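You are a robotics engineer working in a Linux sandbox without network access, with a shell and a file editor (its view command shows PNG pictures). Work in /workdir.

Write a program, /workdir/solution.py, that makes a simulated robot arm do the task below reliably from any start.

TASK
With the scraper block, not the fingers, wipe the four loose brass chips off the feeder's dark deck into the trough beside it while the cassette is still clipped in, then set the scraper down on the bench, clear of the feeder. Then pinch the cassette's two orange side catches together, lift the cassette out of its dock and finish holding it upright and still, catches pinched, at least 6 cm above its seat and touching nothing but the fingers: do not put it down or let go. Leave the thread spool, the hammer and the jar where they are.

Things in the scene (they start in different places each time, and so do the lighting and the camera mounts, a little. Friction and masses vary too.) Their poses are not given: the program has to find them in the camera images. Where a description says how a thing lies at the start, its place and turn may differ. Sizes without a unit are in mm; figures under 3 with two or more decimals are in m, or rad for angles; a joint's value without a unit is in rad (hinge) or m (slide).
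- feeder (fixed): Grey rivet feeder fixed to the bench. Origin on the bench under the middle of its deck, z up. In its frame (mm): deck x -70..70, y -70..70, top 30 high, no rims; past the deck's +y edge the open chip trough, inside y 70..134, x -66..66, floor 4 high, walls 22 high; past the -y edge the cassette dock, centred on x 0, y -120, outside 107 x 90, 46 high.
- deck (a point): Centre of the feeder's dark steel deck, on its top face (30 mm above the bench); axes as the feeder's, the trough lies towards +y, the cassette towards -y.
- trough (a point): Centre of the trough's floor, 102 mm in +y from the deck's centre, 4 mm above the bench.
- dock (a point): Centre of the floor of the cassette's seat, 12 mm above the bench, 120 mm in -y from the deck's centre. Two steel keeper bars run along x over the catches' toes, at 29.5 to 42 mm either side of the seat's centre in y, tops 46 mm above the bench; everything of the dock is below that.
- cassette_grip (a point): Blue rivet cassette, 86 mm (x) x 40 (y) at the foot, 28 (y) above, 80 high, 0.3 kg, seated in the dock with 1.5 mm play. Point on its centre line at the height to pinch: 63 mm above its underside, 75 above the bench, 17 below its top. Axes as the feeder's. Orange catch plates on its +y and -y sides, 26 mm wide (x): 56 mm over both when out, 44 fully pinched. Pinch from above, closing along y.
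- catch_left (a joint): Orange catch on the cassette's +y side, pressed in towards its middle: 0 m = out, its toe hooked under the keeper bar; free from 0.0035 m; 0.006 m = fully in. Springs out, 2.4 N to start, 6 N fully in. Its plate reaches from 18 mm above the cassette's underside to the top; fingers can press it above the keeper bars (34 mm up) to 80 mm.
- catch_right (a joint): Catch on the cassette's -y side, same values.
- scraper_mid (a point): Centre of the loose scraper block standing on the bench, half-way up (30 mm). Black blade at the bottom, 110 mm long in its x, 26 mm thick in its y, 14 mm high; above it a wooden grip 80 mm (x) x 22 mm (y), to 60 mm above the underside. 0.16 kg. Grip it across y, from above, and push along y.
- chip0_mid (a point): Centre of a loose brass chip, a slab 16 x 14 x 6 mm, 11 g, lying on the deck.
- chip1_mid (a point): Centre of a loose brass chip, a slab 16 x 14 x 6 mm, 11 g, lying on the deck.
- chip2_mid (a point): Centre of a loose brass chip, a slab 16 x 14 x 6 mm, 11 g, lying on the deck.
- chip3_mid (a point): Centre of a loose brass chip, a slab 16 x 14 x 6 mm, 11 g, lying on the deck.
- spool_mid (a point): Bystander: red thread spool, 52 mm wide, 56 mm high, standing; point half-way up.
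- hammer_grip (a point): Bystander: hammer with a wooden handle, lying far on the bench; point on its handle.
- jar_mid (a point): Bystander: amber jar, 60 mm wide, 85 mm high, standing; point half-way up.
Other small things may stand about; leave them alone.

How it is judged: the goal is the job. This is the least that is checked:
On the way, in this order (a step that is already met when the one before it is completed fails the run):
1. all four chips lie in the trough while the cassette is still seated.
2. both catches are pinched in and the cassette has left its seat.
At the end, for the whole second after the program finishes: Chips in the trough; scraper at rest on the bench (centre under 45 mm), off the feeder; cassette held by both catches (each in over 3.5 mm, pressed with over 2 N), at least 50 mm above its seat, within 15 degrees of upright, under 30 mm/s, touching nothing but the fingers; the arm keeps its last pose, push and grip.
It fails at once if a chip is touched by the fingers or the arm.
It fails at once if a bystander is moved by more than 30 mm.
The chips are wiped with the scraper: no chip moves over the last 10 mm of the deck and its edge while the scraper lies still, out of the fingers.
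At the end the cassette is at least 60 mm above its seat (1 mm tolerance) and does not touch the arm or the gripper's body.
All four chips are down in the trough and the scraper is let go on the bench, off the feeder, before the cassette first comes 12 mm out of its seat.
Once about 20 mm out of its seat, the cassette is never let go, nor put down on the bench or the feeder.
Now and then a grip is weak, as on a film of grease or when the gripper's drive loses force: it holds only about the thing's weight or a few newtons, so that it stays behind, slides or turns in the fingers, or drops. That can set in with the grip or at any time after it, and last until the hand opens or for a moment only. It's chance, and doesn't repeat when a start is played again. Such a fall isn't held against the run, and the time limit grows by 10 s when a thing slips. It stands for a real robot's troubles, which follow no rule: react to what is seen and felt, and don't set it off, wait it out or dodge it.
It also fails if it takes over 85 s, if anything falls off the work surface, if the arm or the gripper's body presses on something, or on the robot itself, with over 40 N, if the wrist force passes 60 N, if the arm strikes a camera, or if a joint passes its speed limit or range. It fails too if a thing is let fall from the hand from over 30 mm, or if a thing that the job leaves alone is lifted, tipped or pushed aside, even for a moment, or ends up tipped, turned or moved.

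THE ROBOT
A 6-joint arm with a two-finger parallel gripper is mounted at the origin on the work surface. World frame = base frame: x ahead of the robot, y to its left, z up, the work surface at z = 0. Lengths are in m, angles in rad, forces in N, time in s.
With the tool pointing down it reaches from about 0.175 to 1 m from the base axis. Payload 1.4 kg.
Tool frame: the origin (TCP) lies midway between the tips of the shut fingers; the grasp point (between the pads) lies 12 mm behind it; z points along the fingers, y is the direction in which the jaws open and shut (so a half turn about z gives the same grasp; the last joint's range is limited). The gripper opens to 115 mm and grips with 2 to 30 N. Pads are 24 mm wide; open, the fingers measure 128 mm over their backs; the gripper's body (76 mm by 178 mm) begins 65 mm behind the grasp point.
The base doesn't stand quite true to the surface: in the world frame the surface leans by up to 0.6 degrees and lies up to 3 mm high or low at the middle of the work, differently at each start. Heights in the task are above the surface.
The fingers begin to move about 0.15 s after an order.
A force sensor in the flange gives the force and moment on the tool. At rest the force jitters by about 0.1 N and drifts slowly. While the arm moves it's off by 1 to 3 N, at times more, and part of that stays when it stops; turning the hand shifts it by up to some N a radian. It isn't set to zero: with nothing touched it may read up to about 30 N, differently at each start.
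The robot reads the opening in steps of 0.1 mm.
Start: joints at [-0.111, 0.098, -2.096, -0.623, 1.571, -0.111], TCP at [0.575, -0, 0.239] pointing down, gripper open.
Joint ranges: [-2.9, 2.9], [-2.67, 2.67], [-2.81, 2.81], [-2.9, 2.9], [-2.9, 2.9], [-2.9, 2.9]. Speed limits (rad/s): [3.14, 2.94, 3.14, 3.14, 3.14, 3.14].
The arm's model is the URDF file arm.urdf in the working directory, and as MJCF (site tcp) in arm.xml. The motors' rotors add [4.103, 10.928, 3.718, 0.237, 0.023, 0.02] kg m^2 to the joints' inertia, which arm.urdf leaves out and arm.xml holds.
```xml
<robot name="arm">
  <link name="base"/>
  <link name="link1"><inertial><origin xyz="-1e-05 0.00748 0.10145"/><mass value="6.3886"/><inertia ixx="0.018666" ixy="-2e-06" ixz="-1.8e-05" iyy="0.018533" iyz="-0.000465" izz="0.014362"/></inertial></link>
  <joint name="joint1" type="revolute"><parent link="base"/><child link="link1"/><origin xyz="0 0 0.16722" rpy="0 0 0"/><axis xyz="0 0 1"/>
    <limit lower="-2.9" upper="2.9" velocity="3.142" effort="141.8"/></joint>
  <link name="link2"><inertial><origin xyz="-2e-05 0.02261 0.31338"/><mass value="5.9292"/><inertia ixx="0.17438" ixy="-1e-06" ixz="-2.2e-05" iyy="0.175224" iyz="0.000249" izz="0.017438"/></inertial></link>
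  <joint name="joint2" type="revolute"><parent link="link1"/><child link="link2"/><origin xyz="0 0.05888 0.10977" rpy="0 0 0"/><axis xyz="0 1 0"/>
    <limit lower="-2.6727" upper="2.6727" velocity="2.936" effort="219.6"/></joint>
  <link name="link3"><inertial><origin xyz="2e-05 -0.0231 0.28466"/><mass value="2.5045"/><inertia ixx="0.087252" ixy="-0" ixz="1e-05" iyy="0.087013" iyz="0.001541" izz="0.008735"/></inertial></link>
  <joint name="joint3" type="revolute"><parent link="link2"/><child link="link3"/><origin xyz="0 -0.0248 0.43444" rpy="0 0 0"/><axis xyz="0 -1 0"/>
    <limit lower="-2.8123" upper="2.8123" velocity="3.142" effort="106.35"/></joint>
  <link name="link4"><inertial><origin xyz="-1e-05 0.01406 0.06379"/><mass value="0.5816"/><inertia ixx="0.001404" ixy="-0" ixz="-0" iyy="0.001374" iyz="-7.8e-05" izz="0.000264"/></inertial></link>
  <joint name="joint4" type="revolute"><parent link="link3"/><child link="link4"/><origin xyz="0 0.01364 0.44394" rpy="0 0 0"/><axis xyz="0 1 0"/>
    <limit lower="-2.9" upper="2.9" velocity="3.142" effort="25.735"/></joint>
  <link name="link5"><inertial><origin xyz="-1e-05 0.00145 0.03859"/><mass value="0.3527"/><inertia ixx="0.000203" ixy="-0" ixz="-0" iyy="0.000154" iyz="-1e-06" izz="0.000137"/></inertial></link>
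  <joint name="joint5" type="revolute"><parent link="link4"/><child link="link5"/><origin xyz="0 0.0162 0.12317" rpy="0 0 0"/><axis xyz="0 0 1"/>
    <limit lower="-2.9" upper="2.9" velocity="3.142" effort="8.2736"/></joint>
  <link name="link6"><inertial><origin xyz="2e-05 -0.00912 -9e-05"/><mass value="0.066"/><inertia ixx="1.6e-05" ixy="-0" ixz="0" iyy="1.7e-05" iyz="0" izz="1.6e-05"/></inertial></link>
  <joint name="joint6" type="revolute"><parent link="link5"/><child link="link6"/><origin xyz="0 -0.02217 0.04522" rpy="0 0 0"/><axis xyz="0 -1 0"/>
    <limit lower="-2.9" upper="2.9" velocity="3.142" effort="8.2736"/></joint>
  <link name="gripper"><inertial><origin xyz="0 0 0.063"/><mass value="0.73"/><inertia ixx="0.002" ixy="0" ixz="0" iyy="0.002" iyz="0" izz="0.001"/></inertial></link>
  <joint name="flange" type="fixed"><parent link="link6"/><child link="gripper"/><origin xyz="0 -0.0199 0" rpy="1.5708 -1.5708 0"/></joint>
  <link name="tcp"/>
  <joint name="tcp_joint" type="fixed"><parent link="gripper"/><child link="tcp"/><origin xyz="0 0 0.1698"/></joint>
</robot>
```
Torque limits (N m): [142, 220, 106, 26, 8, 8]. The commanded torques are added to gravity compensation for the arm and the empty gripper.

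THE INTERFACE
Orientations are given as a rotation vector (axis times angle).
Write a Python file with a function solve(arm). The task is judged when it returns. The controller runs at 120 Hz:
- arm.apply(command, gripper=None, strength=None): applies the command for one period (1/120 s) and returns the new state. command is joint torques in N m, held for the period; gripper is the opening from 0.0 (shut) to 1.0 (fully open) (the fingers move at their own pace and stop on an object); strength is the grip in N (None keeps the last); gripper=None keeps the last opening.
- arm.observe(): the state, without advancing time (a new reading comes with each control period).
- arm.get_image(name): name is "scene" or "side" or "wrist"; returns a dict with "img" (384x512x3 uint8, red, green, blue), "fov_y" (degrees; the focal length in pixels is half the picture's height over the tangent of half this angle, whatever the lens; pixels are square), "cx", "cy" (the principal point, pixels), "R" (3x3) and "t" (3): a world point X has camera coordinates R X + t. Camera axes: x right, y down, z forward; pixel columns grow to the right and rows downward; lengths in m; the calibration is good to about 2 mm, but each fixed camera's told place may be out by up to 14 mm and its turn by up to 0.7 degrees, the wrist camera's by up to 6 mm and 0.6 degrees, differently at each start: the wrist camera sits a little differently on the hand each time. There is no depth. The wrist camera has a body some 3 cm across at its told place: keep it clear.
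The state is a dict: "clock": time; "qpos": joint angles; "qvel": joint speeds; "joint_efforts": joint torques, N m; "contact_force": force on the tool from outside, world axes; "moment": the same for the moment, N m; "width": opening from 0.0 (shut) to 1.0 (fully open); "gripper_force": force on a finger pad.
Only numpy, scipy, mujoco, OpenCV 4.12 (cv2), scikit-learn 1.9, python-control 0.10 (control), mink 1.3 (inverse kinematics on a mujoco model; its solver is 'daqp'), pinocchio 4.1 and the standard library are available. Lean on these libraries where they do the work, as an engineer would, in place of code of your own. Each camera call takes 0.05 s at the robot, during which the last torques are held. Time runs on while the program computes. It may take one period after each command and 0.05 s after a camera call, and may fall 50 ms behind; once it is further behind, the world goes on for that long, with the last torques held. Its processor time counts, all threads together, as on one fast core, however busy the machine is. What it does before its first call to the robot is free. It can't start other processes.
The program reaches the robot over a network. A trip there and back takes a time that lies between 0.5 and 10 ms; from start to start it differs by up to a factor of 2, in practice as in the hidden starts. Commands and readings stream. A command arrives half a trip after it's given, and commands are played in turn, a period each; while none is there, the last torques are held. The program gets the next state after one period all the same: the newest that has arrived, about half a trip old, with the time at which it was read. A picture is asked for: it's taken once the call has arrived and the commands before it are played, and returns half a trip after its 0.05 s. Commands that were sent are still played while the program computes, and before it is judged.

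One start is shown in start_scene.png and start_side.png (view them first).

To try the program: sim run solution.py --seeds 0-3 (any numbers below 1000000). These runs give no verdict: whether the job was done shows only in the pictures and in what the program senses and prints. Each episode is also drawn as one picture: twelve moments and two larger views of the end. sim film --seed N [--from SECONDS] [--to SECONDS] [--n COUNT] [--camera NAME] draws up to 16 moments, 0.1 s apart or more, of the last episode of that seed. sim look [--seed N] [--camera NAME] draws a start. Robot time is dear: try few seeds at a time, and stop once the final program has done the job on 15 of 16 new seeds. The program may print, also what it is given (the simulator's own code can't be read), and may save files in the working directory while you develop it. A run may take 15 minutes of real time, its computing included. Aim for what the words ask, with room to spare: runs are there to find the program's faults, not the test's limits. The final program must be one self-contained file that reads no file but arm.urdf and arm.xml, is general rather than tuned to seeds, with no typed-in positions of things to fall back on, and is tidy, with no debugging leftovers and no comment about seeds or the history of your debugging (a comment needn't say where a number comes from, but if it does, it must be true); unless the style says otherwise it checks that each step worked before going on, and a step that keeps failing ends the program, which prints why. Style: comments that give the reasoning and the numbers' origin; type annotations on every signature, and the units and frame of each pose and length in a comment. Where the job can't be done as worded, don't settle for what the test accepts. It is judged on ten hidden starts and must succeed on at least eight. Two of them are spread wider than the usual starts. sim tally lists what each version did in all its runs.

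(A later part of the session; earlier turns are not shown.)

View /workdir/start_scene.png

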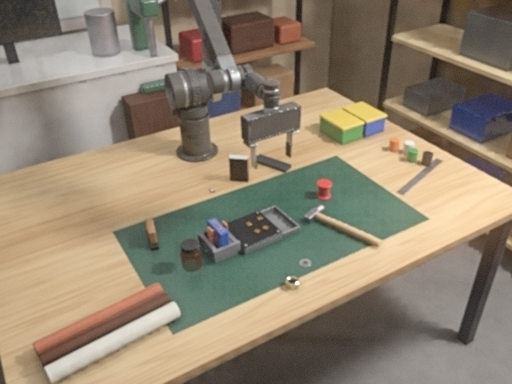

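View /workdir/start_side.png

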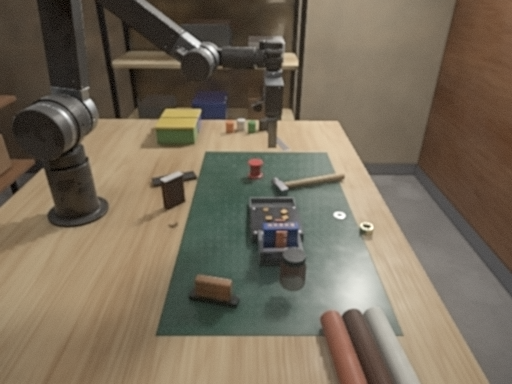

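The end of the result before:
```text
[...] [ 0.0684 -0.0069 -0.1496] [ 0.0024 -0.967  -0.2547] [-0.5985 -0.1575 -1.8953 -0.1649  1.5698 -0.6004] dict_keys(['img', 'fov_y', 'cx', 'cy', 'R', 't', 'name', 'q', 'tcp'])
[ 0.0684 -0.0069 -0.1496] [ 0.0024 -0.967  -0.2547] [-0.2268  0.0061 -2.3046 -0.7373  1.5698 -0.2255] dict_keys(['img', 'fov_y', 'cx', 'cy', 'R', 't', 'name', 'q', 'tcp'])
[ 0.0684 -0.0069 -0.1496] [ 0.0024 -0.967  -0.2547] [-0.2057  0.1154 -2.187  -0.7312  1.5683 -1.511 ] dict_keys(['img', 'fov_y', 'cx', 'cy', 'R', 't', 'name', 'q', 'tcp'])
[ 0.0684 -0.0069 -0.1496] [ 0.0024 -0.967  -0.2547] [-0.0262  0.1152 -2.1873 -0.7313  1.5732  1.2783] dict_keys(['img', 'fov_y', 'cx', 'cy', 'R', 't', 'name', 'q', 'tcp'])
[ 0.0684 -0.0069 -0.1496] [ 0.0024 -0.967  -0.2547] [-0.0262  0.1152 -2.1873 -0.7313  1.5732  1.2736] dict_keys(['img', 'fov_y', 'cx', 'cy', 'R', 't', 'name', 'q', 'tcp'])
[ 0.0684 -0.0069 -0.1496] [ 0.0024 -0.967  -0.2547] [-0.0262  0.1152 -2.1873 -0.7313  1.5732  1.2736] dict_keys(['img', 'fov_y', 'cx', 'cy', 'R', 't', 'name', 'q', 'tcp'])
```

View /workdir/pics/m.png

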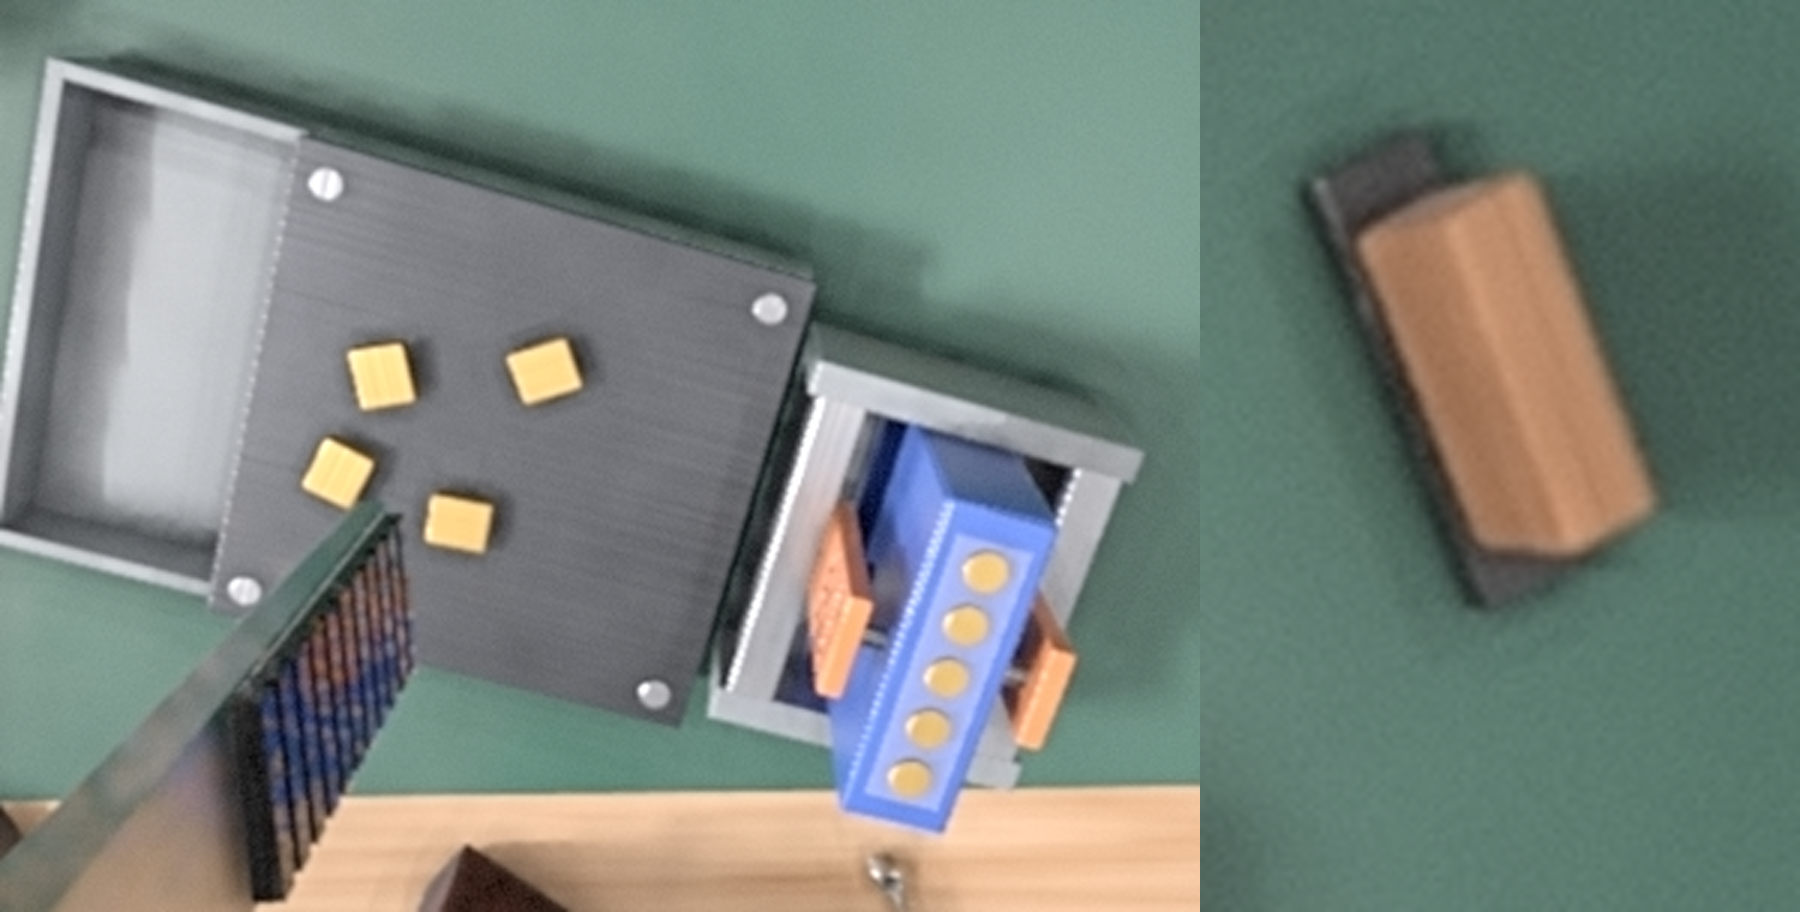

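```bash
cd /workdir; cat > dev/ba.py <<'E'
import pickle,glob,numpy as np,cv2
from scipy.optimize import least_squares
from scipy.spatial.transform import Rotation as Rot
np.set_printoptions(precision=4,suppress=True,linewidth=200)
D=pickle.load(open(glob.glob('/workdir/dev/data/p1_0*')[0],'rb'))
W=[s for s in D['shots'] if s['name']=='wrist']
f=192/np.tan(np.radians(W[0]['fov_y']/2));c=np.array([W[0]['cx'],W[0]['cy']])
def back(s,uv,z):
    o=-s['R'].T@s['t'];d=s['R'].T@np.r_[(np.array(uv)-c)/f,1];return o+d*(z-o[2])/d[2]
def proj(s,X,h=np.zeros(8)):
    x=Rot.from_rotvec(h[:3]).apply(s['R']@X+s['t'])+h[3:6];n=x[:2]/x[2];return n*(1+h[6]*(n@n))*f*(1+h[7])+c
px=[(325,184,.03),(769,309,.03),(653,692,.03),(244,591,.03),(381,376,.036),(544,371,.036),(338,472,.036),(459,523,.036),(986,572,.092),(966,625,.092),(946,678,.092),(928,728,.092),(909,778,.092)]
X=np.array([back(W[4],(u/3,v/3+80),z) for u,v,z in px])
obs=[]
for i,s in enumerate(W):
    im=s['img'].astype(np.float32)
    g=cv2.GaussianBlur(im.mean(2),(0,0),0.7);y=im[...,0]-im[...,2]
    th=g-cv2.morphologyEx(g,cv2.MORPH_OPEN,np.ones((15,15)))
    bl={}
    for k,m in(('s',th>45),('y',(y>35)&(im[...,1]>0.72*im[...,0]))):
        n,l,st,ce=cv2.connectedComponentsWithStats(m.astype(np.uint8));ok=(st[:,4]>8)&(st[:,4]<900)&(st[:,4]>0.45*st[:,2]*st[:,3]);bl[k]=ce[ok]
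    for j in range(13):
        u=proj(s,X[j]);b=bl['s' if j<4 else 'y'];dd=np.linalg.norm(b-u,axis=1)
        if dd.min()<7: obs.append((i,j,b[dd.argmin()]))
for mask in([1,1,1,1,1,1,0,0],[1,1,1,1,1,1,1,0],[1]*8):
    mask=np.array(mask)
    def res(v):
        h=v[:8]*mask;P=v[8:].reshape(-1,3)
        return np.r_[np.concatenate([proj(W[i],P[j],h)-u for i,j,u in obs]),v[:8]/[.01,.01,.01,.004,.004,.004,.1,.02]*.3]
    r=least_squares(res,np.r_[np.zeros(8),X.ravel()],loss='soft_l1',f_scale=.4)
    print(len(obs),r.x[:8],np.median(abs(r.fun)),r.cost)
    P=r.x[8:].reshape(-1,3);o=P[:4].mean(0);ey=P[0]+P[3]-P[1]-P[2];a=np.arctan2(ey[1],ey[0])-np.pi/2
    print(o,a);print(Rot.from_euler('z',-a).apply(P-[o[0],o[1],0])*1e3)
for i in range(9):print(i,[(j,)+tuple(np.round(r.fun[2*k:2*k+2],1).tolist()) for k,(ii,j,u) in enumerate(obs) if ii==i])
E
python dev/ba.py
```

```text
85 [-0.0032 -0.0062 -0.0075  0.0034  0.0023  0.0006  0.      0.    ] 0.04890845469807914 0.9756478818365182
[0.4591 0.0341 0.0353] -0.2878894968594079
[[  60.1127   59.8531   35.5713]
 [  59.9613  -60.3568   34.8561]
 [ -59.9613  -59.826    35.4276]
 [ -60.1127   60.3297   35.3217]
 [  14.5897   34.4551   39.1804]
 [  27.8222   -6.909    38.8568]
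 [ -15.7706   40.3465   39.293 ]
 [ -21.2276    5.8931   38.9408]
 [  27.9318 -120.8177   97.0458]
 [  14.0275 -120.6574   97.1179]
 [   0.0195 -120.6899   96.9513]
 [ -13.889  -120.5228   97.2623]
 [ -27.9099 -120.5079   97.1505]]
85 [-0.0033 -0.0064 -0.0074  0.0034  0.0023  0.0006 -0.0026 -0.    ] 0.0497538807845288 0.9265611972046384
[0.4591 0.0341 0.0356] -0.28788323520601367
[[  60.1225   59.8297   35.9057]
 [  59.9697  -60.3224   35.1892]
 [ -59.9697  -59.834    35.6932]
 [ -60.1225   60.3266   35.5311]
 [  14.6102   34.4521   39.453 ]
 [  27.8379   -6.8973   39.13  ]
 [ -15.7473   40.3445   39.5544]
 [ -21.2117    5.898    39.1838]
 [  27.8835 -120.8083   97.1767]
 [  13.9851 -120.6477   97.2613]
 [  -0.0189 -120.6805   97.1068]
 [ -13.9226 -120.5126   97.4324]
 [ -27.9646 -120.5023   97.2546]]
85 [-0.0033 -0.0064 -0.0074  0.0034  0.0022  0.0006 -0.0021 -0.0007] 0.049776791600095294 0.919652362706127
[0.4592 0.0341 0.0359] -0.2877843530639701
[[  60.1201   59.8075   36.2091]
 [  59.9592  -60.3139   35.5205]
 [ -59.9592  -59.8148   35.994 ]
 [ -60.1201   60.3212   35.8083]
 [  14.6169   34.4378   39.7709]
 [  27.8431   -6.9036   39.4639]
 [ -15.7368   40.3332   39.8661]
 [ -21.1981    5.8942   39.5069]
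 [  27.861  -120.7973   97.4447]
 [  13.9628 -120.6369   97.526 ]
 [  -0.0412 -120.669    97.3681]
 [ -13.9459 -120.5005   97.6892]
 [ -27.981  -120.4885   97.5237]]
0 [(0, 0.0, 0.1), (1, 0.1, 0.1), (2, -0.1, 0.1), (3, 0.0, -0.0), (4, -0.0, 0.1), (5, -0.1, 0.0), (6, -0.0, 0.1), (7, 0.0, 0.1), (8, 0.0, -0.0), (9, 0.0, 0.1), (10, 0.0, 0.0), (11, 0.1, -0.1)]
1 [(0, -0.1, -0.0), (1, -0.0, -0.0), (2, -0.1, -0.1), (3, 0.2, 0.1), (4, -0.1, -0.0), (5, -0.0, -0.0), (6, 0.0, 0.1), (7, -0.0, -0.0), (8, -0.1, 0.1), (9, 0.0, -0.0), (10, 0.0, -0.0), (11, -0.1, -0.1), (12, 0.1, -0.2)]
2 [(0, 0.0, 0.0), (1, -0.0, 0.0), (2, 0.3, -0.0), (3, -0.3, 0.2), (4, 0.1, 0.0), (5, 0.0, -0.2), (6, -0.0, -0.1), (7, -0.1, -0.1)]
3 [(0, 0.2, -0.1), (1, 0.0, 0.0), (2, 0.2, 0.2), (3, -1.0, -0.3), (4, 0.1, 0.1), (5, 0.1, 0.0), (6, 0.1, -0.0), (7, 0.0, -0.0), (8, -0.0, -0.1), (9, 0.1, -0.1), (10, 0.1, -0.0), (11, 0.0, 0.0), (12, -0.0, 0.2)]
4 [(0, -0.1, -0.1), (1, 0.0, 0.0), (2, 0.1, 0.2), (3, -0.0, -0.0), (4, 0.0, -0.1), (5, 0.0, 0.0), (6, -0.1, -0.0), (7, -0.1, -0.0), (8, 0.0, 0.0), (9, -0.1, -0.0), (10, -0.1, 0.0), (11, -0.0, 0.1), (12, -0.0, -0.0)]
5 [(1, 0.1, 0.0), (2, 0.1, -0.2)]
6 [(0, -0.1, -0.1), (1, -0.1, 0.0), (2, -0.1, -0.0), (3, -0.1, -0.1), (4, -0.1, -0.0), (5, 0.0, -0.1), (6, -0.0, -0.0), (7, 0.1, 0.0)]
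7 [(0, 0.0, 0.1), (1, 0.0, 0.0), (2, -0.1, 0.0), (3, 0.1, -0.1), (4, 0.0, 0.0), (5, 0.0, 0.1), (6, 0.0, -0.1), (7, -0.0, -0.1)]
8 [(0, 0.0, 0.1), (1, -0.0, 0.0), (2, -0.1, 0.0), (3, 0.1, -0.1), (4, 0.0, 0.0), (5, 0.0, 0.1), (6, 0.0, -0.1), (7, -0.0, -0.0)]
```

```bash
cd /workdir; python - <<'E'
import pickle,glob,numpy as np,mujoco
from scipy.ndimage import uniform_filter1d as U
np.set_printoptions(precision=3,suppress=True,linewidth=200)
L=pickle.load(open(glob.glob('/workdir/dev/data/p1_0*')[0],'rb'))['log']
m=mujoco.MjModel.from_xml_path('arm.xml'); m.opt.gravity[:]=0;d=mujoco.MjData(m)
v=L[:,7:13];a=U(np.gradient(v,axis=0)*120,9,axis=0);tau=U(np.roll(L[:,19:25],1,0),9,axis=0);r=[]
for i in range(len(L)):
    d.qpos[:]=L[i,1:7];d.qvel[:]=v[i];d.qacc[:]=a[i];mujoco.mj_inverse(m,d);r.append(tau[i]-d.qfrc_inverse)
r=np.array(r)
for j in range(6):
    k=abs(v[:,j])>(0.03 if j!=4 else 0.006);A=np.c_[np.sign(v[k,j]),v[k,j],np.ones(k.sum())];print(j,k.sum(),np.linalg.lstsq(A,r[k,j],rcond=None)[0])
print(mujoco.__version__, mujoco.mj_fullM.__doc__)
E
```

```text
0 713 [ 1.958  1.859 -0.026]
1 682 [ 3.558  2.193 -0.027]
2 659 [ 1.223  0.72  -0.012]
3 531 [ 0.33   0.142 -0.   ]
4 73 [ 0.108  0.188 -0.   ]
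5 895 [0.128 0.179 0.   ]
3.10.0 mj_fullM(m: mujoco._structs.MjModel, d: mujoco._structs.MjData, dst: typing.Annotated[numpy.typing.NDArray[numpy.float64], "[m, n]", "flags.writeable", "flags.c_contiguous"]) -> None

Convert sparse inertia matrix into full (i.e. dense) matrix.
```

```bash
cd /workdir; cat > dev/a_base.py <<'E'
"""Wipe the chips off the feeder's deck with the scraper, then lift the cassette out.

Units are m, rad, N and s throughout. A Pose is a 4x4 matrix that maps points of the
named thing's frame into the world (base) frame, unless its comment names another frame.

All seeing is done with the wrist camera. Its told mount is several mm off, more than the
job can bear, so the mount is solved together with the feeder's pose from the feeder's own
marks. The feeder stands on the bench, so that also gives the bench's height and lean.
"""
from __future__ import annotations

from collections.abc import Callable, Sequence
from dataclasses import dataclass
from itertools import product
from typing import Any

import cv2
import mink
import mujoco
import numpy as np
from scipy.interpolate import CubicSpline
from scipy.optimize import least_squares
from scipy.spatial.transform import Rotation

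Array = np.ndarray
Pose = np.ndarray

# ---- Sizes from the task description (m) -------------------------------------------------
FULL_OPENING = 0.115
DECK_HALF, DECK_TOP = 0.070, 0.030            # feeder frame
TROUGH_HALF_X, TROUGH_END_Y = 0.066, 0.134    # feeder frame
DOCK_Y, SEAT_Z = -0.120, 0.012                # feeder frame
CASSETTE_HEIGHT, PINCHED_WIDTH = 0.080, 0.044
CHIP_HEIGHT, CHIP_AREA = 0.006, 0.016 * 0.014
# Low and high corners in the scraper frame, whose origin is the middle of the underside.
BLADE = np.array([[-0.055, -0.013, 0.000], [0.055, 0.013, 0.014]])
GRIP = np.array([[-0.040, -0.011, 0.014], [0.040, 0.011, 0.060]])

# ---- Marks, measured by triangulating wrist pictures (m) ---------------------------------
# Four bright screw heads on the deck, feeder frame.
SCREWS = np.array([[x, y, 0.031] for x, y in
                   ((0.06, 0.06), (-0.06, 0.06), (-0.06, -0.06), (0.06, -0.06))])
# Five brass rivet heads on the cassette, in its frame (origin in the middle of its underside).
RIVETS = np.array([[0.014 * i, 0.0, 0.081] for i in range(-2, 3)])
MARK_RADIUS = 0.0045


class Abort(Exception):
    """The job cannot go on; the text says why."""


class Slip(Exception):
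    """The thing in the hand moved in the fingers or fell out of them."""


# ======================================================================================
# Geometry
# ======================================================================================
def pose(position: Sequence[float] = (0, 0, 0), rotvec: Sequence[float] = (0, 0, 0)) -> Pose:
    """Pose from a position (m) and a rotation vector (rad), both in the parent frame."""
    result = np.eye(4)
    result[:3, :3] = Rotation.from_rotvec(rotvec).as_matrix()
    result[:3, 3] = position
    return result


def poses(vectors: Array) -> Array:
    """N poses from N rows of position (m) and rotation vector (rad)."""
    result = np.tile(np.eye(4), (len(vectors), 1, 1))
    result[:, :3, :3] = Rotation.from_rotvec(vectors[:, 3:]).as_matrix()
    result[:, :3, 3] = vectors[:, :3]
    return result


def transform(frame: Pose, points: Array) -> Array:
    """Points (..., 3) of `frame`, expressed in its parent frame."""
    return np.asarray(points) @ frame[:3, :3].T + frame[:3, 3]


def relative(frame: Pose, other: Pose) -> Pose:
    """`other` as seen from `frame`."""
    return np.linalg.solve(frame, other)


def heading(frame: Pose) -> float:
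    """Direction of the frame's x axis about the parent's z axis (rad)."""
    return float(np.arctan2(frame[1, 0], frame[0, 0]))


def turn_angle(frame: Pose) -> float:
    """Size of the pose's rotation (rad)."""
    return float(Rotation.from_matrix(frame[:3, :3]).magnitude())


def raised(frame: Pose, height: float) -> Pose:
    """The same pose moved up the world's z axis to put its origin at `height` (m)."""
    result = frame.copy()
    result[2, 3] = height
    return result


def facing(frame: Pose, direction: float) -> Pose:
    """`frame` or its half turn about z, whichever heads nearer `direction` (rad, world)."""
    return frame if np.cos(heading(frame) - direction) >= 0 else frame @ pose(rotvec=(0, 0, np.pi))


DOWN = pose(rotvec=(np.pi, 0, 0))   # tool pointing down, x ahead, in any frame with z up
SEAT = pose((0, DOCK_Y, SEAT_Z))    # the seated cassette, feeder frame


# ======================================================================================
# Arm
# ======================================================================================
class Robot:
    """Computed-torque control along straight tool paths, with the gripper and the camera."""

    PERIOD = 1 / 120
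    # About 22 rad/s and well damped, which a delay of two periods still allows.
    KP, KD, KI = 500.0, 36.0, 2500.0
    # The light wrist joints get more feedback than their inertia asks, to beat friction (kg m^2).
    EXTRA_INERTIA = np.diag([0, 0, 0, 0.05, 0.015, 0.008])
    # About 85 % of the friction fitted to a recorded run (N m; N m s/rad).
    DRY_FRICTION = np.array([1.65, 3.0, 1.05, 0.28, 0.09, 0.11])
    VISCOUS_FRICTION = np.array([1.6, 1.9, 0.6, 0.12, 0.15, 0.15])
    JOINT_SPEED = 1.9       # rad/s at most; the limits are near 3
    BUMP_FORCE = 20.0       # N; far above the sensor's error in motion, half the 40 N limit
    STRENGTH = 30.0         # N; nothing gripped here is fragile

    def __init__(self) -> None:
        self.model = mujoco.MjModel.from_xml_path("arm.xml")
        self.model.opt.gravity[:] = 0   # the robot compensates gravity itself
        self.data = mujoco.MjData(self.model)
        self.configuration = mink.Configuration(self.model)
        self.task = mink.FrameTask("tcp", "site", position_cost=1.0, orientation_cost=0.5)
        self.limits = [mink.ConfigurationLimit(self.model, min_distance_from_limits=0.05)]
        self.inertia = np.zeros((6, 6))
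        self.integral = np.zeros(6)
        self.opening = FULL_OPENING

    def connect(self, arm: Any) -> None:
        """Take over the arm where it stands."""
        self.arm = arm
        self.state = arm.observe()
        self.reference = np.array(self.state["qpos"])

    def forward(self, joints: Array) -> Pose:
        """Tool pose for these joint angles."""
        self.data.qpos[:] = joints
        mujoco.mj_kinematics(self.model, self.data)
        result = np.eye(4)
        result[:3, :3] = self.data.site_xmat[0].reshape(3, 3)
        result[:3, 3] = self.data.site_xpos[0]
        return result

    def inverse(self, tool: Pose, near: Array) -> Array:
        """Joint angles close to `near` that give this tool pose."""
        self.configuration.update(near)
        self.task.set_target(mink.SE3.from_matrix(tool))
        for _ in range(12):
            step = mink.solve_ik(self.configuration, [self.task], 1.0, "daqp", 1e-6, limits=self.limits)
            self.configuration.integrate_inplace(step, 1.0)
            if np.abs(step).max() < 1e-3:
                break
        if np.abs(self.task.compute_error(self.configuration)).max() > 1e-3:
            raise Abort(f"the tool cannot reach {tool[:3, 3].round(3)}")
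        return self.configuration.q.copy()

    @property
    def tool(self) -> Pose:
        """Measured tool pose."""
        return self.forward(self.state["qpos"])

    @property
    def target(self) -> Pose:
        """Commanded tool pose."""
        return self.forward(self.reference)

    @property
    def width(self) -> float:
        """Measured gap between the pads (m)."""
        return self.state["width"] * FULL_OPENING

    @property
    def force(self) -> Array:
        """Wrist force in tool axes (N), in which the sensor's offset stays put as the hand turns."""
        return self.tool[:3, :3].T @ self.state["contact_force"]

    def step(self, joints: Array, speed: Array, acceleration: Array) -> None:
        """Track one sample of a joint trajectory for one period."""
        self.reference = joints
        self.data.qpos[:], self.data.qvel[:] = self.state["qpos"], self.state["qvel"]
        mujoco.mj_forward(self.model, self.data)
        mujoco.mj_fullM(self.model, self.data, self.inertia)
        # The reading is about two periods older than the moment this command acts.
        lag = 2 * self.PERIOD
        error = joints - lag * speed - self.data.qpos
        speed_error = speed - lag * acceleration - self.data.qvel
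        weight = self.inertia + self.EXTRA_INERTIA
        self.integral += weight @ error * self.KI * self.PERIOD
        torque = (self.inertia @ acceleration + self.data.qfrc_bias + self.integral
                  + weight @ (self.KP * error + self.KD * speed_error)
                  + self.DRY_FRICTION * np.tanh(speed / 0.01) + self.VISCOUS_FRICTION * speed)
        self.state = self.arm.apply(torque, gripper=self.opening / FULL_OPENING, strength=self.STRENGTH)

    def hold(self, duration: float) -> Array:
        """Stay put; returns the mean wrist force meanwhile (N, tool axes)."""
        forces = []
        for _ in range(max(1, round(duration / self.PERIOD))):
            self.step(self.reference, np.zeros(6), np.zeros(6))
            forces.append(self.force)
        return np.mean(forces, axis=0)

    def plan(self, goal: Pose, start: Array) -> CubicSpline:
        """Joint angles against progress (0..1) on the straight line from joints `start` to `goal`."""
        origin = self.forward(start)
        # Heading and tilt are blended apart, so the hand never turns through its dead sector.
        first, last = heading(origin), heading(goal)
        untwisted = [Rotation.from_matrix((pose(rotvec=(0, 0, -h)) @ p)[:3, :3])
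                     for h, p in ((first, origin), (last, goal))]
        tilt = (untwisted[1] * untwisted[0].inv()).as_rotvec()
        shift = goal[:3, 3] - origin[:3, 3]
        size = np.linalg.norm(shift) / 0.05 + (abs(last - first) + np.linalg.norm(tilt)) / 0.3
        progress = np.linspace(0, 1, 4 + int(size))
        knots = [start]
        for s in progress[1:]:
            tool = pose(origin[:3, 3] + s * shift, (0, 0, first + s * (last - first)))
            tool[:3, :3] = tool[:3, :3] @ (Rotation.from_rotvec(s * tilt) * untwisted[0]).as_matrix()
            knots.append(self.inverse(tool, knots[-1]))
        return CubicSpline(progress, knots)

    def move(self, goal: Pose, speed: float = 0.6, watch: Callable[[], bool] | None = None) -> bool:
        """Move the tool straight to `goal`, with a minimum-jerk profile that peaks at `speed` (m/s).

        `watch` is asked every period; if it says yes, the arm brakes and True is returned.
        """
        path = self.plan(goal, self.reference)
        distance = np.linalg.norm(goal[:3, 3] - self.target[:3, 3])
        joint_rate = np.abs(path(np.linspace(0, 1, 20), 1)).max()
        # A minimum-jerk move peaks at 1.875 times its mean speed and at 5.77 d / T^2;
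        # the accelerations are kept under 2 m/s^2 and 8 rad/s^2.
        duration = max(0.25, 1.875 * distance / speed, 1.875 * joint_rate / self.JOINT_SPEED,
                       np.sqrt(5.77 * distance / 2.0), np.sqrt(5.77 * joint_rate / 8.0))
        u = np.linspace(0, 1, int(duration / self.PERIOD) + 1)[1:]
        return self.follow(path, u ** 3 * (10 - 15 * u + 6 * u * u), 30 * (u * (1 - u)) ** 2 / duration,
                           60 * u * (1 - u) * (1 - 2 * u) / duration ** 2, watch)

    def follow(self, path: CubicSpline, progress: Array, rate: Array, rate_change: Array,
               watch: Callable[[], bool] | None) -> bool:
        """Play a path, given its progress and two time derivatives for each period."""
        zero = self.force
        for s, ds, dds in zip(progress, rate, rate_change):
            self.step(path(s), path(s, 1) * ds, path(s, 2) * ds * ds + path(s, 1) * dds)
            bumped = np.linalg.norm(self.force - zero) > self.BUMP_FORCE
            if bumped or (watch is not None and watch()):
                # Brake along the path, at about 6 rad/s^2 on the fastest joint.
                periods = int(np.abs(path(s, 1) * ds).max() / 6.0 / self.PERIOD) + 1
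                for remaining in np.linspace(ds, 0, periods + 1)[1:]:
                    s = min(1.0, s + remaining * self.PERIOD)
                    self.step(path(s), path(s, 1) * remaining, -path(s, 1) * ds / (periods * self.PERIOD))
                if bumped:
                    raise Abort(f"the hand ran into something at {self.tool[:3, 3].round(3)}")
                return True
        return False

    def touch_down(self, reach: float) -> bool:
        """Creep down by at most `reach` (m) until something pushes back; says whether it did."""
        self.hold(0.1)
        zero = self.hold(0.08)
        up = self.tool[2, :3]   # the world's z axis in tool axes
        path = self.plan(pose((0, 0, -reach)) @ self.target, self.reference)
        # At 20 mm/s the arm stops within a few N; 3 N is above the sensor's error at that pace.
        rate = 0.02 / reach * np.minimum(1, np.arange(1, reach / 0.02 / self.PERIOD + 6) / 12)
        progress = np.minimum(1, np.cumsum(rate) * self.PERIOD)
        return self.follow(path, progress, rate, 0 * rate, lambda: (self.force - zero) @ up > 3.0)

    def set_fingers(self, opening: float) -> None:
        """Order an opening (m) and wait until the fingers stand still, there or on an object."""
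        self.opening = opening
        self.hold(0.25)     # they start 0.15 s after the order
        for _ in range(30):
            before = self.width
            self.hold(0.07)
            if abs(self.width - before) < 0.0002:
                return

    def look(self, mount_fix: Pose) -> View:
        """Let the arm settle, since torques are frozen during the call, and take a wrist picture."""
        self.hold(0.12)
        shot = self.arm.get_image("wrist")
        self.hold(self.PERIOD)
        return View(shot, self.tool, self.width, mount_fix)


E
cat > dev/b_vision.py <<'E'
# ======================================================================================
# Pictures
# ======================================================================================
class View:
    """A wrist picture and its geometry."""

    def __init__(self, shot: dict[str, Any], tool: Pose, width: float, mount_fix: Pose) -> None:
        # Log colours turn changes of lighting into offsets, which differences then cancel.
        self.colour = np.log(np.asarray(shot["img"], np.float32) + 10)
        rows, columns = self.colour.shape[:2]
        self.focal = rows / 2 / np.tan(np.radians(shot["fov_y"]) / 2)     # px
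        self.centre = np.array([shot["cx"], shot["cy"]])                  # px
        self.told = np.eye(4)                                             # camera pose as told
        self.told[:3, :3] = np.transpose(shot["R"])
        self.told[:3, 3] = -self.told[:3, :3] @ shot["t"]
        self.tool = tool
        self.camera = self.told @ mount_fix                               # camera pose as believed
        # 1 where the scene shows, 0 where a finger (a generous box, tool frame) hides it.
        self.clear = np.ones((rows, columns), np.float32)
        for side in (-1, 1):
            box = list(product((-0.017, 0.017), (side * (width / 2 - 0.005), side * (width / 2 + 0.014)),
                               (-0.09, 0.003)))
            outline = cv2.convexHull(self.project(transform(tool, box)).astype(np.int32))
            cv2.fillConvexPoly(self.clear, outline, 0)

    def project(self, points: Array, camera: Pose | None = None) -> Array:
        """Pixels (..., 2) of world points (..., 3), for the believed camera pose or a trial one."""
        camera = self.camera if camera is None else camera
        local = (points - camera[:3, 3]) @ camera[:3, :3]
        return local[..., :2] / np.maximum(local[..., 2:], 0.01) * self.focal + self.centre

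    def on_plane(self, pixels: Array, frame: Pose, height: float) -> Array:
        """Where the pixels' rays meet the plane z = `height` of `frame`, in that frame (m)."""
        camera = relative(frame, self.camera)
        rays = np.c_[(pixels - self.centre) / self.focal, np.ones(len(pixels))] @ camera[:3, :3].T
        return camera[:3, 3] + rays * (height - camera[2, 3]) / rays[:, 2:]

    def pixel_size(self, point: Array) -> float:
        """Length (m) that one pixel covers at this world point."""
        return float((point - self.camera[:3, 3]) @ self.camera[:3, 2] / self.focal)


def sample(image: Array, pixels: Array) -> Array:
    """Image values at pixels (rows, columns, 2); zero outside the picture."""
    return cv2.remap(image, pixels.astype(np.float32), None, cv2.INTER_LINEAR)


def spots(view: View, channel: Array, near: Array, floor: float) -> tuple[Array, Array]:
    """Pixels and strengths of bright round spots of a mark's size, at the range of world point `near`."""
    radius = MARK_RADIUS / view.pixel_size(near)
    response = (cv2.GaussianBlur(channel, (0, 0), 0.55 * radius)
                - cv2.GaussianBlur(channel, (0, 0), 1.1 * radius))
    peaks = (response == cv2.dilate(response, np.ones((5, 5)))) & (response * view.clear > floor)
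    margin = int(1.5 * radius) + 1      # a spot cut by the picture's border has a false centre
    row, column = np.add(np.nonzero(peaks[margin:-margin, margin:-margin]), margin)
    strength = response[row, column]
    # A parabola through each peak and its neighbours gives the fraction of a pixel.
    offsets = [(after - before) / (2 * (2 * strength - before - after) + 1e-9) for before, after in
               ((response[row, column - 1], response[row, column + 1]),
                (response[row - 1, column], response[row + 1, column]))]
    return np.c_[column + offsets[0], row + offsets[1]], strength


def screw_spots(view: View, near: Array) -> tuple[Array, Array]:
    """Spots that may be screws: bright in blue, in which the brass chips are dull."""
    return spots(view, view.colour[..., 2], near, 0.04)


def rivet_spots(view: View, near: Array) -> tuple[Array, Array]:
    """Spots that may be rivets: warmer in colour than the blue around them."""
    return spots(view, view.colour[..., 0] - view.colour[..., 2], near, 0.05)


# ======================================================================================
# Feeder, cassette and chips
# ======================================================================================
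def spot_feeder(view: View) -> tuple[float, Pose]:
    """Score (0..1) and rough pose of the feeder: a square of screws with blue on the dock's side."""
    middle = view.on_plane(view.centre[None], np.eye(4), DECK_TOP)[0]
    pixels, strength = screw_spots(view, middle)
    points = view.on_plane(pixels[np.argsort(-strength)[:120]], np.eye(4), SCREWS[0, 2])
    side = np.linalg.norm(SCREWS[0] - SCREWS[1])
    first, second = np.nonzero(np.abs(np.linalg.norm(points[:, None] - points, axis=2) - side) < 0.005)
    if len(first) == 0:
        return 0.0, np.eye(4)
    # Any two spots a side's length apart may be any of the square's four sides.
    along = points[second] - points[first]
    angle = np.arctan2(along[:, 1], along[:, 0])
    centre = (points[first] + points[second]) / 2 + np.cross((0, 0, 1), along) / 2 - (0, 0, SCREWS[0, 2])
    trials = poses(np.vstack([np.c_[centre, 0 * angle, 0 * angle, angle + k * np.pi / 2] for k in range(4)]))
    corners = place(trials, SCREWS)
    misses = np.linalg.norm(corners[:, :, None] - points, axis=3).min(axis=2)
    rim = np.array([[x, DOCK_Y + y, SEAT_Z + CASSETTE_HEIGHT]
                    for x in (-0.03, -0.015, 0, 0.015, 0.03) for y in (-0.009, 0.009)])
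    blue = (view.colour[..., 2] - view.colour[..., :2].max(axis=2) > 0.12).astype(np.float32)
    scores = (np.exp(-(misses / 0.006) ** 2).mean(axis=1)
              * np.minimum(1, 2 * sample(blue, view.project(place(trials, rim))).mean(axis=1)))
    return float(scores.max()), trials[scores.argmax()]


def place(frames: Array, points: Array) -> Array:
    """P points (P, 3) put into each of N frames; the result is (N, P, 3)."""
    return points @ frames[:, :3, :3].transpose(0, 2, 1) + frames[:, None, :3, 3]


def calibrate(views: list[View], rough: Pose) -> tuple[Pose, Pose]:
    """Bundle adjustment; returns the feeder's pose and the true camera's pose in the told one's frame."""
    # Spread allowed to the unknowns (m, rad), after the task's tolerances: the mount's error,
    # the feeder's offset from `rough`, and the cassette's play in its seat.
    spread = np.r_[[0.004] * 3, [0.007] * 3, 0.02, 0.02, 0.005, 0.007, 0.007, 0.1, 0.001, 0.001, 0.02]
    found = [(screw_spots(view, transform(rough, (0, 0, DECK_TOP)))[0],
              rivet_spots(view, transform(rough @ SEAT, RIVETS[2]))[0]) for view in views]

    def predict(x: Array) -> Array:
        """Pixels of the four screws and five rivets in every view."""
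        fix, offset, play = poses(np.array([x[:6], x[6:12], [x[12], x[13], 0, 0, 0, x[14]]]))
        marks = transform(rough @ offset, np.vstack([SCREWS, transform(SEAT @ play, RIVETS)]))
        return np.array([view.project(marks, view.told @ fix) for view in views])

    def match(expected: Array, gate: float, marks: int) -> Array:
        """The nearest spot within `gate` (m) of each of the first `marks` marks, else NaN."""
        seen = np.full_like(expected, np.nan)
        for v, m in product(range(len(views)), range(marks)):
            candidates = found[v][m >= len(SCREWS)]
            misses = np.linalg.norm(candidates - expected[v, m], axis=1) * views[v].pixel_size(rough[:3, 3])
            if len(misses) and misses.min() < gate:
                seen[v, m] = candidates[misses.argmin()]
        return seen

    # The rivets are only 14 mm apart, so they join in once the screws have fixed the mount.
    x = np.zeros(len(spread))
    for gate, marks in ((0.016, 4), (0.005, 9), (0.002, 9)):
        seen = match(predict(x), gate, marks)
        valid = np.isfinite(seen)
        # Spots are good to about 0.3 px; the robust loss ignores the odd wrong match.
        x = least_squares(lambda y: np.r_[(predict(y) - seen)[valid] / 0.3, y / spread], x,
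                          loss="soft_l1", x_scale=spread, ftol=1e-4, max_nfev=25).x
    agreeing = np.linalg.norm(predict(x) - seen, axis=2) < 1.0
    if (agreeing.sum(axis=1) >= 5).sum() < 3 or agreeing[:, :4].sum() < 8:
        raise Abort("the pictures of the feeder do not agree with each other")
    print(f"feeder: {agreeing.sum()} marks agree; camera mount corrected by {(1000 * x[:3]).round(1)} mm")
    return rough @ pose(x[6:9], x[9:12]), pose(x[:3], x[3:6])


def fit_cassette(views: list[View], guess: Pose, reach: Sequence[float]) -> Pose | None:
    """The cassette's pose from its rivets, or None if they are not seen.

    `reach` is how far it may be from `guess`: x, y, z (m) and turns (rad) about those axes,
    in the cassette's frame and taken at the middle rivet.
    """
    reach = np.asarray(reach) + 1e-6
    top, row = pose(RIVETS[2]), RIVETS - RIVETS[2]
    found = [rivet_spots(view, transform(guess, RIVETS[2]))[0] for view in views]
    if min(map(len, found)) < 3:
        return None

    def misses(offsets: Array) -> Array:
        """(trials, views, rivets, 2): way to the nearest spot, in m at the rivets' range."""
        points = place(guess @ top @ poses(offsets), row)
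        result = []
        for view, candidates in zip(views, found):
            ways = view.project(points)[:, :, None] - candidates
            nearest = np.linalg.norm(ways, axis=3).argmin(axis=2)
            result.append(np.take_along_axis(ways, nearest[..., None, None], 2)[:, :, 0]
                          * view.pixel_size(transform(guess, RIVETS[2])))
        return np.stack(result, axis=1)

    trials = np.vstack([np.zeros(6), np.random.default_rng(0).uniform(-reach, reach, (1500, 6))])
    costs = np.minimum(np.linalg.norm(misses(trials), axis=3), 0.005).mean(axis=(1, 2))
    fits = [least_squares(lambda x: np.r_[misses(x[None]).ravel() / 0.0002, x / reach], start,
                          loss="cauchy", x_scale=reach, ftol=1e-3, max_nfev=20)
            for start in trials[[0, *np.argsort(costs)[:4]]]]
    best = min(fits, key=lambda fit: fit.cost).x
    if (np.linalg.norm(misses(best[None]), axis=3) < 0.001).mean() < 0.7:
        return None
    return guess @ top @ pose(best[:3], best[3:]) @ np.linalg.inv(top)


def brass(view: View, feeder: Pose, y_range: tuple[float, float], height: float) -> Array:
    """Brass-coloured points (N, 2), one per mm^2, on a level strip of the feeder (m, feeder frame)."""
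    x, y = np.meshgrid(np.arange(-DECK_HALF + 0.003, DECK_HALF - 0.003, 0.001), np.arange(*y_range, 0.001))
    pixels = view.project(transform(feeder, np.dstack([x, y, np.full_like(x, height)])))
    warmth = sample((view.colour[..., :2].mean(axis=2) - view.colour[..., 2]) * view.clear, pixels)
    # The steel is grey, so its median gives the colour of the light.
    mask = (warmth - np.median(warmth) > 0.2).astype(np.uint8)
    mask = cv2.morphologyEx(mask, cv2.MORPH_OPEN, np.ones((4, 4))) > 0
    return np.c_[x[mask], y[mask]]


# ======================================================================================
# Scraper
# ======================================================================================
@dataclass
class BoxSamples:
    """Points on one of the scraper's two boxes (m, scraper frame)."""

    box: Array
    edge_points: Array
    edge_directions: Array
    edge_normals: Array     # (points, 2, 3): outward normals of the two faces that meet there
    face_points: Array
    face_normals: Array

    @staticmethod
    def of(box: Array, spacing: float) -> BoxSamples:
        """Sample the box's edges about `spacing` (m) apart, and its faces more thinly."""
        axes, middle, half = np.eye(3), box.mean(axis=0), (box[1] - box[0]) / 2

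        def stations(axis: int, gap: float) -> Array:
            """Offsets from the middle, spread evenly along one axis."""
            count = max(1, round(2 * half[axis] / gap))
            return ((2 * np.arange(count) + 1) / count - 1)[:, None] * half * axes[axis]

        edges, faces = [], []
        for a, b, c in ((0, 1, 2), (1, 2, 0), (2, 0, 1)):
            for u, v in product((axes[b], -axes[b]), (axes[c], -axes[c])):
                edges += [(middle + (u + v) * half + s, axes[a], (u, v)) for s in stations(a, spacing)]
            for normal in (axes[a], -axes[a]):
                faces += [(middle + normal * half + s + t, normal)
                          for s, t in product(stations(b, 1.3 * spacing), stations(c, 1.3 * spacing))]
        return BoxSamples(box, *map(np.array, zip(*edges)), *map(np.array, zip(*faces)))


def hidden(points: Array, eyes: Array, box: Array) -> Array:
    """(N, P): whether the box stands between point p and eye n, all in the box's frame (slab test)."""
    rays = eyes[:, None] - points + 1e-9
    low, high = (box[0] + 1e-4 - points) / rays, (box[1] - 1e-4 - points) / rays
    enter, leave = np.minimum(low, high), np.maximum(low, high)
    return (np.maximum(np.maximum(enter[..., 0], enter[..., 1]), np.maximum(enter[..., 2], 0))
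            < np.minimum(np.minimum(leave[..., 0], leave[..., 1]), leave[..., 2]))


class ScraperMatch:
    """Rates trial poses of the scraper against one picture."""

    def __init__(self, view: View, blur: float, spacing: float) -> None:
        """`blur` (px) sets how far off an edge may be and still count; `spacing` (m) the sampling."""
        self.view, self.blur = view, blur
        self.smooth = cv2.GaussianBlur(view.colour, (0, 0), blur)
        self.parts = [BoxSamples.of(box, spacing) for box in (GRIP, BLADE)]
        red, green, blue = cv2.split(cv2.GaussianBlur(view.colour, (0, 0), 0.7))
        # Wood is redder than green and greener than blue; the blade is dark and without colour.
        self.wood = np.clip(np.minimum((red - green) / 0.1, (green - blue) / 0.06), 0, 1)
        self.wood *= np.clip((0.8 - (red - green)) / 0.2, 0, 1)
        self.black = (np.clip((np.log(150) - green) / 0.35, 0, 1)
                      * np.clip((0.28 - np.abs(red - green)) / 0.14, 0, 1)).astype(np.float32)

    def __call__(self, trials: Array) -> Array:
        """Score (0..1) of each of N poses: outline on edges, grip on wood and blade on black."""
        view = self.view
        eyes = np.einsum("nji,nj->ni", trials[:, :3, :3], view.camera[:3, 3] - trials[:, :3, 3])
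        score = np.ones(len(trials))
        for part, other, material in zip(self.parts, (BLADE, GRIP), (self.wood, self.black)):
            # An edge is on the outline when just one of its two faces is turned to the camera.
            fronts = [eyes @ n.T > (part.edge_points * n).sum(axis=1) for n in part.edge_normals.swapaxes(0, 1)]
            pixels = view.project(place(trials, part.edge_points))
            along = view.project(place(trials, part.edge_points + 0.001 * part.edge_directions)) - pixels
            length = np.linalg.norm(along, axis=2)
            across = along[..., ::-1] * (1, -1) * (1.2 * self.blur / (length + 1e-9))[..., None]
            step = np.linalg.norm(sample(self.smooth, pixels + across) - sample(self.smooth, pixels - across), axis=2)
            weight = length * (fronts[0] != fronts[1]) * ~hidden(part.edge_points, eyes, other)
            score *= self.mean(step / (step + 0.25), weight, pixels)

            front = eyes @ part.face_normals.T - (part.face_points * part.face_normals).sum(axis=1)
            pixels = view.project(place(trials, part.face_points))
            weight = np.maximum(front, 0) * ~hidden(part.face_points, eyes, other)
            score *= np.sqrt(self.mean(sample(material, pixels), weight, pixels))
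        return score ** (1 / 3)

    def mean(self, values: Array, weight: Array, pixels: Array) -> Array:
        """Weighted mean of each row over the points in sight; falls when under 40 % of them are."""
        seen = weight * sample(self.view.clear, pixels)
        return (values * seen).sum(axis=1) / np.maximum(seen.sum(axis=1), 0.4 * weight.sum(axis=1) + 1e-9)


def refine_scraper(views: list[View], guess: Pose, spread: Sequence[float]) -> tuple[float, Pose]:
    """Score and pose of the best fit near `guess`, by the cross-entropy method.

    `spread` is the uncertainty of `guess` (m, then rad) along and about the world's axes.
    """
    rng = np.random.default_rng(0)
    mean, covariance = np.zeros(6), np.diag(np.square(spread))
    pivot = pose(transform(guess, GRIP.mean(axis=0)))
    rest = relative(pivot, guess)
    for blur in (2.5, 1.0):
        matches = [ScraperMatch(view, blur, 0.012) for view in views]
        for _ in range(4):
            offsets = np.vstack([mean, rng.multivariate_normal(mean, covariance, 90)])
            trials = pivot @ poses(offsets) @ rest
            scores = np.mean([match(trials) for match in matches], axis=0)
            elite = offsets[np.argsort(-scores)[:12]]
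            covariance = 0.85 * (elite - mean).T @ (elite - mean) / len(elite) + 0.15 * covariance
            mean = elite.mean(axis=0)
    return float(scores.max()), trials[scores.argmax()]


def search_scraper(view: View, bench: Pose) -> list[tuple[float, Pose]]:
    """The likeliest few places of a standing scraper in one picture, best first."""
    match = ScraperMatch(view, 2.0, 0.025)
    size = view.pixel_size(view.on_plane(view.centre[None], np.eye(4), 0.06)[0])
    # Only wood that is within a blade's half length of something black is worth trying.
    near_black = cv2.blur(match.black * view.clear, (int(0.11 / size),) * 2) > 0.02
    likely = (cv2.blur(match.wood, (int(0.012 / size),) * 2) * view.clear > 0.7) & near_black
    stride = max(1, round(0.008 / size))
    pixels = np.argwhere(likely[::stride, ::stride])[:, ::-1] * stride
    if len(pixels) == 0:
        return []
    places = view.on_plane(pixels, bench, GRIP[1, 2]) - (0, 0, GRIP[1, 2])
    trials = bench @ poses(np.array([[*p, 0, 0, a] for p in places for a in np.arange(12) * np.pi / 12]))
    scores = np.concatenate([match(chunk) for chunk in np.array_split(trials, len(trials) // 500 + 1)])
    best = []
    while len(best) < 3 and scores.max() > 0:
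        best.append((float(scores.max()), trials[scores.argmax()]))
        scores[np.linalg.norm(trials[:, :3, 3] - best[-1][1][:3, 3], axis=1) < 0.05] = 0
    return best


E
cat > dev/offline0.py <<'E'
import pickle,glob,time
exec(open('dev/a_base.py').read()+open('dev/b_vision.py').read())
np.set_printoptions(precision=4,suppress=True,linewidth=200)
D=pickle.load(open(glob.glob('/workdir/dev/data/p1_0*')[0],'rb'))
V=[]
for s in D['shots']:
    if s['name']=='wrist':
        T=np.eye(4);T[:3,3],T[:3,:3]=s['tcp'];V.append(View(s,T,.115,np.eye(4)))
for v in V[:7]:
    t=time.process_time();sc,P=spot_feeder(v);print(sc,P[:3,3],heading(P),time.process_time()-t)
t=time.process_time();F,fix=calibrate(V[:7],spot_feeder(V[1])[1]);print(F,time.process_time()-t)
for v in V:v.camera=v.told@fix
t=time.process_time();print(relative(F,fit_cassette([V[1],V[4]],F@SEAT,[.01,.01,.02,0,.2,.1])),time.process_time()-t)
b=brass(V[1],F,(-.068,.068),.036);print(len(b),b.min(0),b.max(0))
for v in V[1:4]:
    t=time.process_time();c=search_scraper(v,F);print('search',time.process_time()-t)
    for s,P in c:
        t=time.process_time();s2,P2=refine_scraper([v],P,[.006,.006,0,0,0,.15]);print(round(s,2),P[:3,3],round(s2,2),P2[:3,3],heading(P2),time.process_time()-t)
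E
OMP_NUM_THREADS=1 python dev/offline0.py
```

```text
0.9385695196039827 [0.4529 0.0325 0.    ] -0.27993931032784425 0.15015872499999994
0.9653934093282119 [0.454  0.0348 0.    ] -0.28354682827808936 0.056691034000000085
0.46349703616651156 [0.5146 0.0185 0.    ] -1.1455444293007142 0.069486787
0.7260288753350881 [0.4523 0.0377 0.    ] -0.2817584792658663 0.05856463200000017
0.7082599948356275 [ 0.4541  0.0338 -0.    ] -0.2905704419569492 0.07983575799999998
0.5700054166053209 [ 0.4573  0.0298 -0.    ] -0.2837778553898682 0.047489662000000044
0.5743618908918506 [0.4555 0.0369 0.    ] -0.2818486334009215 0.06983001
feeder: 46 marks agree; camera mount corrected by [-3.3 -2.7  1.1] mm
[[ 0.9578  0.2873  0.0003  0.4593]
 [-0.2873  0.9578 -0.0067  0.0341]
 [-0.0022  0.0063  1.      0.0029]
 [ 0.      0.      0.      1.    ]] 0.21676279700000012
[[ 0.9996  0.0095  0.0261 -0.0019]
 [-0.0095  1.     -0.0001 -0.1202]
 [-0.0261 -0.0001  0.9997  0.0122]
 [ 0.      0.      0.      1.    ]] 0.128144005
1621 [-0.03  -0.017] [0.04  0.051]
search 0.15372612099999983
0.65 [ 0.4239 -0.0513  0.0023] 0.55 [ 0.4398 -0.0542  0.0023] -0.2151667990943007 0.047607120999999974
0.65 [ 0.5807 -0.2479  0.001 ] 0.72 [ 0.5752 -0.2524  0.001 ] 0.4949455680896598 0.04736476199999995
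0.54 [0.2704 0.0246 0.0029] 0.45 [0.2742 0.0292 0.0029] 0.9017579225101083 0.049710815000000075
search 0.27329997299999986
0.51 [ 0.4211 -0.0729  0.0022] 0.47 [ 0.4232 -0.0726  0.0022] 0.23487422936845392 0.05477004900000004
0.5 [0.3218 0.1511 0.0037] 0.4 [0.322  0.1611 0.0037] 1.5604662582960243 0.05258886500000015
0.47 [0.3235 0.2901 0.0047] 0.33 [0.3233 0.2944 0.0047] 1.5555198912612693 0.05340329999999982
search 0.14431841499999987
0.69 [ 0.5729 -0.251   0.0009] 0.72 [ 0.5762 -0.2517  0.0009] 0.4820096727693496 0.051539910000000244
0.61 [ 0.4158 -0.1027  0.002 ] 0.5 [ 0.4189 -0.1085  0.002 ] 2.7688338379283506 0.04983025499999982
0.47 [0.3241 0.0819 0.0033] 0.41 [0.323  0.077  0.0033] 1.5811761106109947 0.05295707500000013
```

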